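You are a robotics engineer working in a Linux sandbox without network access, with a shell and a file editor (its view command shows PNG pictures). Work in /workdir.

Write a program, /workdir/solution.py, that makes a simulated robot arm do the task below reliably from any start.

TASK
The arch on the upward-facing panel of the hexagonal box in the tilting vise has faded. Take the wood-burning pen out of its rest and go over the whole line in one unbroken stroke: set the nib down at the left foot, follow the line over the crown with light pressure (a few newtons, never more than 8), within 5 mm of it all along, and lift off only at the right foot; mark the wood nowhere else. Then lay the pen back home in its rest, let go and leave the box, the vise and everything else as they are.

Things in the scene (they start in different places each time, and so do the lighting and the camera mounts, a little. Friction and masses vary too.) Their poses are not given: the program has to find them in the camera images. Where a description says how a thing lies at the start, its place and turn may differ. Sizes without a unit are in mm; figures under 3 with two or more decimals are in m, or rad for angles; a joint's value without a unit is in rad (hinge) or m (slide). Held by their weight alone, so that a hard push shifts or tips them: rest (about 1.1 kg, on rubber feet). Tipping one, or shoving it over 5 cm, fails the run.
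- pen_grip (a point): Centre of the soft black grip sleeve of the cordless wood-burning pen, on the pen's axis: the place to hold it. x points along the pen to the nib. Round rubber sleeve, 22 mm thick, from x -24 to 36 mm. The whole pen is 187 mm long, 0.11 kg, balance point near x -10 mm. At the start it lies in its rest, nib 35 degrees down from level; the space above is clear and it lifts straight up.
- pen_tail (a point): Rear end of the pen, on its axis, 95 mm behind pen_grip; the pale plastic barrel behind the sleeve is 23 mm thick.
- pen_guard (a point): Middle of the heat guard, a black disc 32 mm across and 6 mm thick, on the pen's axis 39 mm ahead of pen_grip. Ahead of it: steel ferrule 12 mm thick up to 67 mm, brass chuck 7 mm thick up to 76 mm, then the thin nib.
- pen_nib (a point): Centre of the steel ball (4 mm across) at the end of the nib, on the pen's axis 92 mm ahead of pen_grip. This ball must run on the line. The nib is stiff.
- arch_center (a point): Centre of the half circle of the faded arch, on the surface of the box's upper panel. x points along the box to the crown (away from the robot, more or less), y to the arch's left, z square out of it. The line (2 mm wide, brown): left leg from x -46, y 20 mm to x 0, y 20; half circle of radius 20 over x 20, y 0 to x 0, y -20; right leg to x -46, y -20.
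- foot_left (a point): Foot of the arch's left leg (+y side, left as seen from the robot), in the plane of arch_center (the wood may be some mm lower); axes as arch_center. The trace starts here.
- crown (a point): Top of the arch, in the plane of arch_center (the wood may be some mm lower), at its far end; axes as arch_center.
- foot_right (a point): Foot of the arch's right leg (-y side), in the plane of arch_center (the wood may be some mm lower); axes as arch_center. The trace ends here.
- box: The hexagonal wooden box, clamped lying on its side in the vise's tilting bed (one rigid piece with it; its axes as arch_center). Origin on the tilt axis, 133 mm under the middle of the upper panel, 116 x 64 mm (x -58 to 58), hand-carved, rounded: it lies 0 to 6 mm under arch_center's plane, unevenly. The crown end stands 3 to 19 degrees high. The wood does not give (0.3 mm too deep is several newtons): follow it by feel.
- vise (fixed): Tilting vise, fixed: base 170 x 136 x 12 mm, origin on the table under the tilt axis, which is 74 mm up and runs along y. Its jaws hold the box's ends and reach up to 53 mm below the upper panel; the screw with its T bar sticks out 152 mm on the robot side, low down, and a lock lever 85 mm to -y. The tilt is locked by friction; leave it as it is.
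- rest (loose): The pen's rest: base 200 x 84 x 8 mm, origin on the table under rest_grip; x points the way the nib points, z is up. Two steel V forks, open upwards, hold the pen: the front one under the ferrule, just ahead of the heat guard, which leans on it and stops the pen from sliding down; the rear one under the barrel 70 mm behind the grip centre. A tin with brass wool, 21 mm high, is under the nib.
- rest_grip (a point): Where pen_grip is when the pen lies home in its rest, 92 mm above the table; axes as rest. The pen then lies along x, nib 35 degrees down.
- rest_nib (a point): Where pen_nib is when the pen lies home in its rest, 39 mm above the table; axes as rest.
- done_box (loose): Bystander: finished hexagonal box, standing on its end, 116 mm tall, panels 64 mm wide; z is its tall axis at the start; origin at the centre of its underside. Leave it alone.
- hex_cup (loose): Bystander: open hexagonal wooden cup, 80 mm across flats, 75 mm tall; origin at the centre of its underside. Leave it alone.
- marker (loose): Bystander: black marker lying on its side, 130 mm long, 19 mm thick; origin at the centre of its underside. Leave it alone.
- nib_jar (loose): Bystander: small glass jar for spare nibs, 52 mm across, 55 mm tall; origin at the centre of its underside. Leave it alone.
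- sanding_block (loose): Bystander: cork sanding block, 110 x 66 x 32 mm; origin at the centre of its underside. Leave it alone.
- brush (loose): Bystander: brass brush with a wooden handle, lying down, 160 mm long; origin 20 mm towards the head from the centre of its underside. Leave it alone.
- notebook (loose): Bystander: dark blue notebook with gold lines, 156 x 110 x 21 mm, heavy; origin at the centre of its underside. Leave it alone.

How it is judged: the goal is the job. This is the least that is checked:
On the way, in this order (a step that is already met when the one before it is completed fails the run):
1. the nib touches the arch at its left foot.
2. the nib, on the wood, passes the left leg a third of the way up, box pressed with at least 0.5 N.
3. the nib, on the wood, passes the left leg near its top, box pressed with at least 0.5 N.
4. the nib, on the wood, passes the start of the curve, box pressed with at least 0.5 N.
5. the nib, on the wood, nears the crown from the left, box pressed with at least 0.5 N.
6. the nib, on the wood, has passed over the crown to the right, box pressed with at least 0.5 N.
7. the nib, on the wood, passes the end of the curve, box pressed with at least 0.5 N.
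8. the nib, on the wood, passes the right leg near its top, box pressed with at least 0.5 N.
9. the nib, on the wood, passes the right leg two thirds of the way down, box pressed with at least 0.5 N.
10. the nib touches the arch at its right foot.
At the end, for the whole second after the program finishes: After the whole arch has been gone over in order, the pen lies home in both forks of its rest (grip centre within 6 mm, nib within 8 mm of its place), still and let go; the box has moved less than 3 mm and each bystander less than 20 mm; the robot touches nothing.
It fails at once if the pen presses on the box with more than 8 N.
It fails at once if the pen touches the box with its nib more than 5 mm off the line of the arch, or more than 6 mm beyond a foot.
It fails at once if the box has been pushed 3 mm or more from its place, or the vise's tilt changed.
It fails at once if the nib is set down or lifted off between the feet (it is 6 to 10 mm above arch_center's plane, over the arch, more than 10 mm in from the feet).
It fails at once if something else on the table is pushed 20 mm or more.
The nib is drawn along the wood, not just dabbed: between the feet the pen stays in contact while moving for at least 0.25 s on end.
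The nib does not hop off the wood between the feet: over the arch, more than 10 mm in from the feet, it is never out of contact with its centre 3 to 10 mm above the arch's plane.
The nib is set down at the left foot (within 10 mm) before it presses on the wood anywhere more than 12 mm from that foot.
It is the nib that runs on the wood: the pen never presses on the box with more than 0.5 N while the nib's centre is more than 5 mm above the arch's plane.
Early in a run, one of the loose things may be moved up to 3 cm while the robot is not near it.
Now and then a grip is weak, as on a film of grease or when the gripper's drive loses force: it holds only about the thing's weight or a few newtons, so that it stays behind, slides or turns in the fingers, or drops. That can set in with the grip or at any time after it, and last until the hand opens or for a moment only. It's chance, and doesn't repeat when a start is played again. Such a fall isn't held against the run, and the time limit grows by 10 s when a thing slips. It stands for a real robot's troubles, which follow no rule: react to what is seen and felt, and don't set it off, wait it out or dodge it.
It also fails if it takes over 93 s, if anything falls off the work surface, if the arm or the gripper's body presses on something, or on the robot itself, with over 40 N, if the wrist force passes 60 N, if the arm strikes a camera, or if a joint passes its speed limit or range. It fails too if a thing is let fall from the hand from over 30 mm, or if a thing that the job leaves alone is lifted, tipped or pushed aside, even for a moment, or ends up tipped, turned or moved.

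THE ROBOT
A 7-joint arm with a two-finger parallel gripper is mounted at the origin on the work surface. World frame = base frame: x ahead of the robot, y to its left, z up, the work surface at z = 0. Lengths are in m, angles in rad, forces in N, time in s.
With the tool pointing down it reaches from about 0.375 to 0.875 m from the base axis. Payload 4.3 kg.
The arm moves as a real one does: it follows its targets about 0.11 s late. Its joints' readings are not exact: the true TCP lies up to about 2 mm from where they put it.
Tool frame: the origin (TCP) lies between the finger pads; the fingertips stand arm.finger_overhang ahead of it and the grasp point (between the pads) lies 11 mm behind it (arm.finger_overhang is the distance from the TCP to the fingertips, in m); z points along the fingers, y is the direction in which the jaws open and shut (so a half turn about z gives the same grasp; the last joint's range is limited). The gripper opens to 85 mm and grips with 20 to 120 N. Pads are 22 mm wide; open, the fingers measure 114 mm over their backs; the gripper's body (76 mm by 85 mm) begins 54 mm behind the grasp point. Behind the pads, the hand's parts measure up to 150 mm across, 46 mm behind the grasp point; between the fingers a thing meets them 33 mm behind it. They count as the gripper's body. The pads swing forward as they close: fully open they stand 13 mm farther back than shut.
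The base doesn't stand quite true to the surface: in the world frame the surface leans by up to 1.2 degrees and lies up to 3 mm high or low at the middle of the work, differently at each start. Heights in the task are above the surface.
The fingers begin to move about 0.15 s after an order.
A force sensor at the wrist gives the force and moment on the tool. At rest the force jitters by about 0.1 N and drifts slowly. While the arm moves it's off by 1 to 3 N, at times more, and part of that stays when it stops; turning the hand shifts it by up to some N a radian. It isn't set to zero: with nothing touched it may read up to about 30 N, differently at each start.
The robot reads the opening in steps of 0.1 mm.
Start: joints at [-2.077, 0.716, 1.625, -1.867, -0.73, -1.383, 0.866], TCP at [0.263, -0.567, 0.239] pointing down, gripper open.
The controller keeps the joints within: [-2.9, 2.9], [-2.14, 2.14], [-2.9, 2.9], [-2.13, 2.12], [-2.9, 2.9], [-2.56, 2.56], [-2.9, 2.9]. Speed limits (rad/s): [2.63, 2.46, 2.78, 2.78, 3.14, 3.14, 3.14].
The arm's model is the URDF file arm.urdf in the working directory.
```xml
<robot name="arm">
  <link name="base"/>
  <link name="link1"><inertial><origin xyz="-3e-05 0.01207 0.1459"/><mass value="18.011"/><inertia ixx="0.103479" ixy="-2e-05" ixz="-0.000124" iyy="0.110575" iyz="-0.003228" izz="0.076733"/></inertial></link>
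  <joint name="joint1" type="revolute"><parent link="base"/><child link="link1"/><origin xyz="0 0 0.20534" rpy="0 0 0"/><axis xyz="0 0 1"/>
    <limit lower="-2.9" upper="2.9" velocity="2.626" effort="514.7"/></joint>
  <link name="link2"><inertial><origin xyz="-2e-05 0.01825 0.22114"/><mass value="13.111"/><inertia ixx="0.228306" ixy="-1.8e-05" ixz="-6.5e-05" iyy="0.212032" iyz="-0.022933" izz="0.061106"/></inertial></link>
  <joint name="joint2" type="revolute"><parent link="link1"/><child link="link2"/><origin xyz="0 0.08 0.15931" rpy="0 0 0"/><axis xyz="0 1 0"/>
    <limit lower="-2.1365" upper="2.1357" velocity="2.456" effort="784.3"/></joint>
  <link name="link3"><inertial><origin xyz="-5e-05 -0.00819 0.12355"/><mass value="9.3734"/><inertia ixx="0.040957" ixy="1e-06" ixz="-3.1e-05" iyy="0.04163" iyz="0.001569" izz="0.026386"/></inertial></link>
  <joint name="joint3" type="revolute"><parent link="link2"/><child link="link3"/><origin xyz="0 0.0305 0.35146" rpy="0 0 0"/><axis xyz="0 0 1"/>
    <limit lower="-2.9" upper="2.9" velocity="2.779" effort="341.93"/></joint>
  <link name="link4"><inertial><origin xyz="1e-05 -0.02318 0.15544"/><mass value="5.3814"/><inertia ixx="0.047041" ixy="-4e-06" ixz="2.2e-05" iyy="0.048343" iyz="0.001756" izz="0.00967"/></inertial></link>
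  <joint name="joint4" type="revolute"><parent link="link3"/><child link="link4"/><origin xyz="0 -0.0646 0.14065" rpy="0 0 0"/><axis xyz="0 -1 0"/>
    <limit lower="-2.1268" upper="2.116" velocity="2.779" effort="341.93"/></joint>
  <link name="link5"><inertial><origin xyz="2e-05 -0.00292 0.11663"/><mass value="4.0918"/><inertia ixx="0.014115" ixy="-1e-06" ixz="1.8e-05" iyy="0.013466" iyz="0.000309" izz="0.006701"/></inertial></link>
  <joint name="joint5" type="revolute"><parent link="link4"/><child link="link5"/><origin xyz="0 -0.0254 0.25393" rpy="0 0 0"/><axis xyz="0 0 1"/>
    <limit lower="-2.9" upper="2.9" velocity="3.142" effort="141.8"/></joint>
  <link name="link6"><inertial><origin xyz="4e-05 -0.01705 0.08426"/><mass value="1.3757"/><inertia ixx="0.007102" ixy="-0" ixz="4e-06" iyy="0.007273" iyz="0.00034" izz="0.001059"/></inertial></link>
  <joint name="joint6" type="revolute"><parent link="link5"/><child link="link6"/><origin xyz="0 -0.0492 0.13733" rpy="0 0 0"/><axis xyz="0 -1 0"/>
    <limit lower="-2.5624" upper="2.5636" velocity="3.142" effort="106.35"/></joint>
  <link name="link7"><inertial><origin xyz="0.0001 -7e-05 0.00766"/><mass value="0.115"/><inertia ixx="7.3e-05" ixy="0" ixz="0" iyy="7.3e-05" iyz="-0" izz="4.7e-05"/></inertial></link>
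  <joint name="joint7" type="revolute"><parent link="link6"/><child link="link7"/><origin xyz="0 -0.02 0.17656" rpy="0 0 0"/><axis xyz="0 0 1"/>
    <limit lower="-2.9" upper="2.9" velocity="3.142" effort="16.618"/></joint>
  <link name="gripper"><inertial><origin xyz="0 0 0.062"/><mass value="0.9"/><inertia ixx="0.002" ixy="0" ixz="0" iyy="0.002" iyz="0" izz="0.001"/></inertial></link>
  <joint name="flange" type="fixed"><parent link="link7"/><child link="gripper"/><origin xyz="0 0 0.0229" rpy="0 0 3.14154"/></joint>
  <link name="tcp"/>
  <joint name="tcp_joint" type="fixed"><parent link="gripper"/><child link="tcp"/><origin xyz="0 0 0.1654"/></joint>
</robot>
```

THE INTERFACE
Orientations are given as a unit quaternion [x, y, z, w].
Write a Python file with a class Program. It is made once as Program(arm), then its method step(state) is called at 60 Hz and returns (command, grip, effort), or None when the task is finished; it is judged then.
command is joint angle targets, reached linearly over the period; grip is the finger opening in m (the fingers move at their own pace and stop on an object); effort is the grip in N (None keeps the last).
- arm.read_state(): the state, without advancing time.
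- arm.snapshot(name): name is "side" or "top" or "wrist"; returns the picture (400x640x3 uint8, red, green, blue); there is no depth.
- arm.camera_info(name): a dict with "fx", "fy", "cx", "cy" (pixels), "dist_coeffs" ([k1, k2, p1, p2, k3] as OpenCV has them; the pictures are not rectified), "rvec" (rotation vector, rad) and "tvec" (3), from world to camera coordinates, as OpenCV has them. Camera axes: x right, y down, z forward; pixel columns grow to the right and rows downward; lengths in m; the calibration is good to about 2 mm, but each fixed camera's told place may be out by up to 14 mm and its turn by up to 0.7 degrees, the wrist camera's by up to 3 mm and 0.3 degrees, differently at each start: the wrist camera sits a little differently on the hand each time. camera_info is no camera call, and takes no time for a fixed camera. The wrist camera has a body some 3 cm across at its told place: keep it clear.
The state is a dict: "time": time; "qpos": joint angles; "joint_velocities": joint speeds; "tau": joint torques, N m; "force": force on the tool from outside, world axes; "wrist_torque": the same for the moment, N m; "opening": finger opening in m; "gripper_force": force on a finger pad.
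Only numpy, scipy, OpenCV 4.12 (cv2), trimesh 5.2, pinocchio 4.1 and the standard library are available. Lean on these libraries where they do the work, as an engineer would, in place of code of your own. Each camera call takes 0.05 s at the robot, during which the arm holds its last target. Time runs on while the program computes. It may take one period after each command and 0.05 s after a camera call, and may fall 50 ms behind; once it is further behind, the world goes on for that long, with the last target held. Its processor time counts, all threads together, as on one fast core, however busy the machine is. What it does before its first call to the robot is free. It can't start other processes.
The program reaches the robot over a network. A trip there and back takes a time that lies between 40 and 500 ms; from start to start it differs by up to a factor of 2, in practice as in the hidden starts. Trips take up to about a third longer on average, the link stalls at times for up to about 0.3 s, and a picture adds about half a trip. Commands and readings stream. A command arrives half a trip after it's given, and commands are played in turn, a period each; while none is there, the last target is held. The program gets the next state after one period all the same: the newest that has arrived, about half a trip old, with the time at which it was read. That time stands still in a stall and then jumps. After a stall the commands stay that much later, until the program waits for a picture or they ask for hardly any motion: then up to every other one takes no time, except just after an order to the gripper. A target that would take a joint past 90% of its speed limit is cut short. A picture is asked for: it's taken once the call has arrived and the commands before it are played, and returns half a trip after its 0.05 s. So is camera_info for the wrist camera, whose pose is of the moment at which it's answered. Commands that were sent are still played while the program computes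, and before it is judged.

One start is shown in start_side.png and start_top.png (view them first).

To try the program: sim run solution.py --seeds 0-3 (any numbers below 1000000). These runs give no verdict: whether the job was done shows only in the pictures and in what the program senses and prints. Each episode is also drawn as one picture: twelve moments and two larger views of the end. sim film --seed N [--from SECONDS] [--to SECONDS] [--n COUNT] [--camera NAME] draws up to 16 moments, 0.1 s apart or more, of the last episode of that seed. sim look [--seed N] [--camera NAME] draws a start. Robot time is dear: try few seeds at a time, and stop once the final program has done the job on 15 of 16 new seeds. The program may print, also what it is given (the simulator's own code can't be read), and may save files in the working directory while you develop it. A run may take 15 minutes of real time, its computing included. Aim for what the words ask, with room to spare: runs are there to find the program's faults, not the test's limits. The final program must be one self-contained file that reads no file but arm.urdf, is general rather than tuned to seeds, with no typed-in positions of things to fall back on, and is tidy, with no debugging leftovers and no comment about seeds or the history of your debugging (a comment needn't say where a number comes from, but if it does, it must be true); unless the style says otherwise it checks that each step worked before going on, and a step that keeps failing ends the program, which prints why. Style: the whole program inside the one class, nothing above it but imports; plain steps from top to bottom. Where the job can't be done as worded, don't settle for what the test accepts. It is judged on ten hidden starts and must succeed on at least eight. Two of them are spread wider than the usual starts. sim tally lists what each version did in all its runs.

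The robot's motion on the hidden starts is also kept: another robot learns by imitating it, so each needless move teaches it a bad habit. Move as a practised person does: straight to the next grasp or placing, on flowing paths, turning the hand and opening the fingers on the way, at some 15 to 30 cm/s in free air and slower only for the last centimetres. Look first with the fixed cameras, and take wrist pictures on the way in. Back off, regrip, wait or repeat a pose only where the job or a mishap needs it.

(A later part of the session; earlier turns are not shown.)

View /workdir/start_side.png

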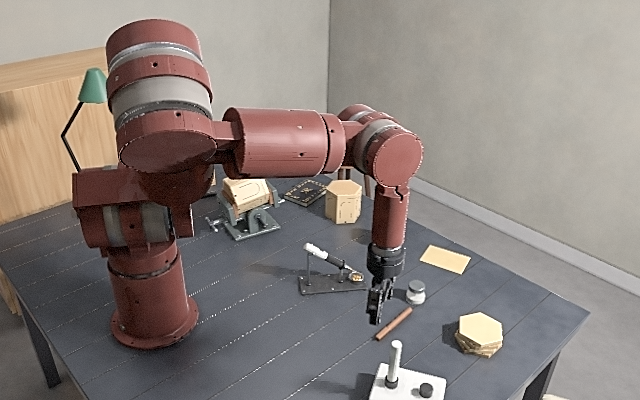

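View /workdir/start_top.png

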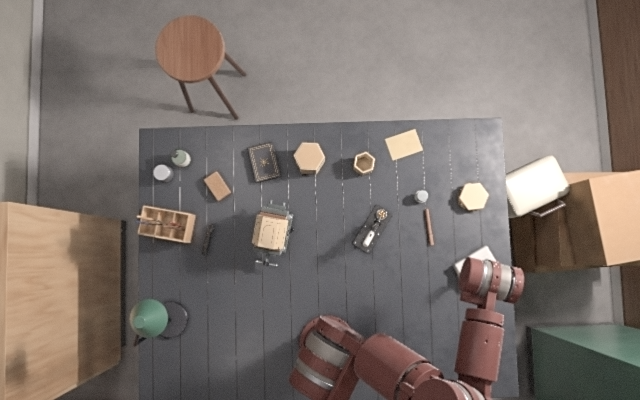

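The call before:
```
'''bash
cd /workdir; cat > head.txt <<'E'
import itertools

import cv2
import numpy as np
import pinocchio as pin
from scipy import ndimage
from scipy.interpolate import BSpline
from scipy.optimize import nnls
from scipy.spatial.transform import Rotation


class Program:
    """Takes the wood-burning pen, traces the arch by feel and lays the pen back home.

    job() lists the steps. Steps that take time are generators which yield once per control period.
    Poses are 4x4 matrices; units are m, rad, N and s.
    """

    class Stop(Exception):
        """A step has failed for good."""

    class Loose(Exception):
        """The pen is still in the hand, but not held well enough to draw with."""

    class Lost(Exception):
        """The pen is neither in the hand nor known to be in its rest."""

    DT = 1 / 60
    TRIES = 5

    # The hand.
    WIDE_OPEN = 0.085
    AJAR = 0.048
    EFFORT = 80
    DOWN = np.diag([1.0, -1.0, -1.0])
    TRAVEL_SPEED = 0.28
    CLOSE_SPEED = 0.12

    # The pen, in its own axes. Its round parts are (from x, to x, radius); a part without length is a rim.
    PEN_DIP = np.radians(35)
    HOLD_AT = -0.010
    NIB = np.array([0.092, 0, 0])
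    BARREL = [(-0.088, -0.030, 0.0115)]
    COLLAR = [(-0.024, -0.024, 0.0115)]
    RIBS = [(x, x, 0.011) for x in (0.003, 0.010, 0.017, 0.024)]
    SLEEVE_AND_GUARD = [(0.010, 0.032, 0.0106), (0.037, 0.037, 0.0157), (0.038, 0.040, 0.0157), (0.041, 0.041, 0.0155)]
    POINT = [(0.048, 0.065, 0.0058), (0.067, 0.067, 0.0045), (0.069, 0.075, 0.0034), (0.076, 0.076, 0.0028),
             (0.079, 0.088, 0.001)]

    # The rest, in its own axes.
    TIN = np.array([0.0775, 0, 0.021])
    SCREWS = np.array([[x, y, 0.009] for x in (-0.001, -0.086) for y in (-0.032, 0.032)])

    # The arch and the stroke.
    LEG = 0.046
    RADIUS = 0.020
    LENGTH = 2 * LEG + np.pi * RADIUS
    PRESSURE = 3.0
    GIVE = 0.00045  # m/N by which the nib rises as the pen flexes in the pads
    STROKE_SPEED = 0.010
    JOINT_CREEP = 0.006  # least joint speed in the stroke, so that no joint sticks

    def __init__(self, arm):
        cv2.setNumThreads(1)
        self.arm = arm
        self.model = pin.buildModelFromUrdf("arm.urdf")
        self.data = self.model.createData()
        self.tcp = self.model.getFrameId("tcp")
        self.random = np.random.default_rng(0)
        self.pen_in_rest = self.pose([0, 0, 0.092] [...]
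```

View /workdir/m.png

View /workdir/p.png

```text
seed 1: ran (2.74 s, 0.1 s of it while the program computed)
  peaks (forces smoothed over 0.04 s; joint_speed as a share of its limit): {'wrist_N': 1.83, 'joint_speed': 0.39}
  printed:
    Stopped: the way leads out of the arm's reach.
    
    d/run_35715.pkl
seed 2: ran (39.49 s, 0.48 s of it while the program computed)
  peaks (forces smoothed over 0.04 s; joint_speed as a share of its limit): {'wrist_N': 9.9, 'joint_speed': 0.44}
  printed:
    2.5 fit_rest [ 0.49  5.01 -5.23 -1.27 -1.11 -5.85] 0.42 0.036
    2.5 fit_rest [-1.45 -1.03 -4.82  7.04 -1.19 11.68] 0.83 0.032
    3.9 calibrate_camera [ 1.9  -0.78 -0.63] 0.84 0.028
    3.9 fit_rest [ 2.09  2.38  0.12  1.78 -1.4  -1.67] 0.79 0.036
    8.5 attempt [-0.07  0.13 -0.08  3.48 -3.86] 0.75 0.016
    8.5 attempt [-0.22 -0.14  1.   16.27 -2.22] 0.78 0.052
    8.6 measure_arch [ -0.59   0.86   1.78  -1.17 -54.34   7.22] 1.00 0.016
    9.9 attempt [-0.04  0.05  0.16  2.86 -2.37] 0.75 0.016
    9.9 attempt [-0.09  0.04  0.67  8.59 -2.32] 0.74 0.050
    10.1 measure_arch [-0.08  0.01 -0.08 -1.52 -3.45 -0.42] 0.91 0.020
    35.3 fit_rest [ 0.63 -0.26 -0.44  0.23  0.91 -1.31] 0.80 0.016
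    35.3 attempt [-0.02 -0.06 -0.02  1.52 -2.2 ] 0.69 0.019
    35.3 attempt [-0.05 -0.16  0.17  4.53 -2.31] 0.64 0.059
    37.9 fit_rest [-1.68  0.15 -0.52  0.06  0.09  1.73] 0.85 0.016
    37.9 fit_pen [-0.33  0.05  0.38 10.62  0.38] 0.76 0.032
    Done: the arch is traced and the pen is home.
    stroke 14.2-31.5 Fn min 1.7 |F| max 4.9 wood -0.8 [-1.2 2.1] sunk 0.2 rot [-6.81  5.09 -0.88] tilt 14.3
    pen off home [-0.33  0.05  0.27] slip [-0.13 -0.06  0.05  7.86 -2.2 ] weak pad ticks 0
    rest:0.42 rest:0.83 came:0.84 rest:0.79 atte:0.75 atte:0.78 arch:1.00 atte:0.75 atte:0.74 arch:0.91 rest:0.80 atte:0.69 atte:0.64 rest:0.85 pen:0.76
    d/run_13808.pkl
seed 1 drawn, picture: /workdir/pics/film_9_1.png
seed 2 drawn, picture: /workdir/pics/film_9_2.png
2 run
Traceback (most recent call last):
  File "/workdir/show.py", line 7, in <module>
    cv2.imwrite('m.png',np.vstack([np.hstack(ims[i:i+3]) for i in range(0,len(ims),3)]))
                        ~~~~~~~~~^^^^^^^^^^^^^^^^^^^^^^^^^^^^^^^^^^^^^^^^^^^^^^^^^^^^^^
ValueError: need at least one array to concatenate
```

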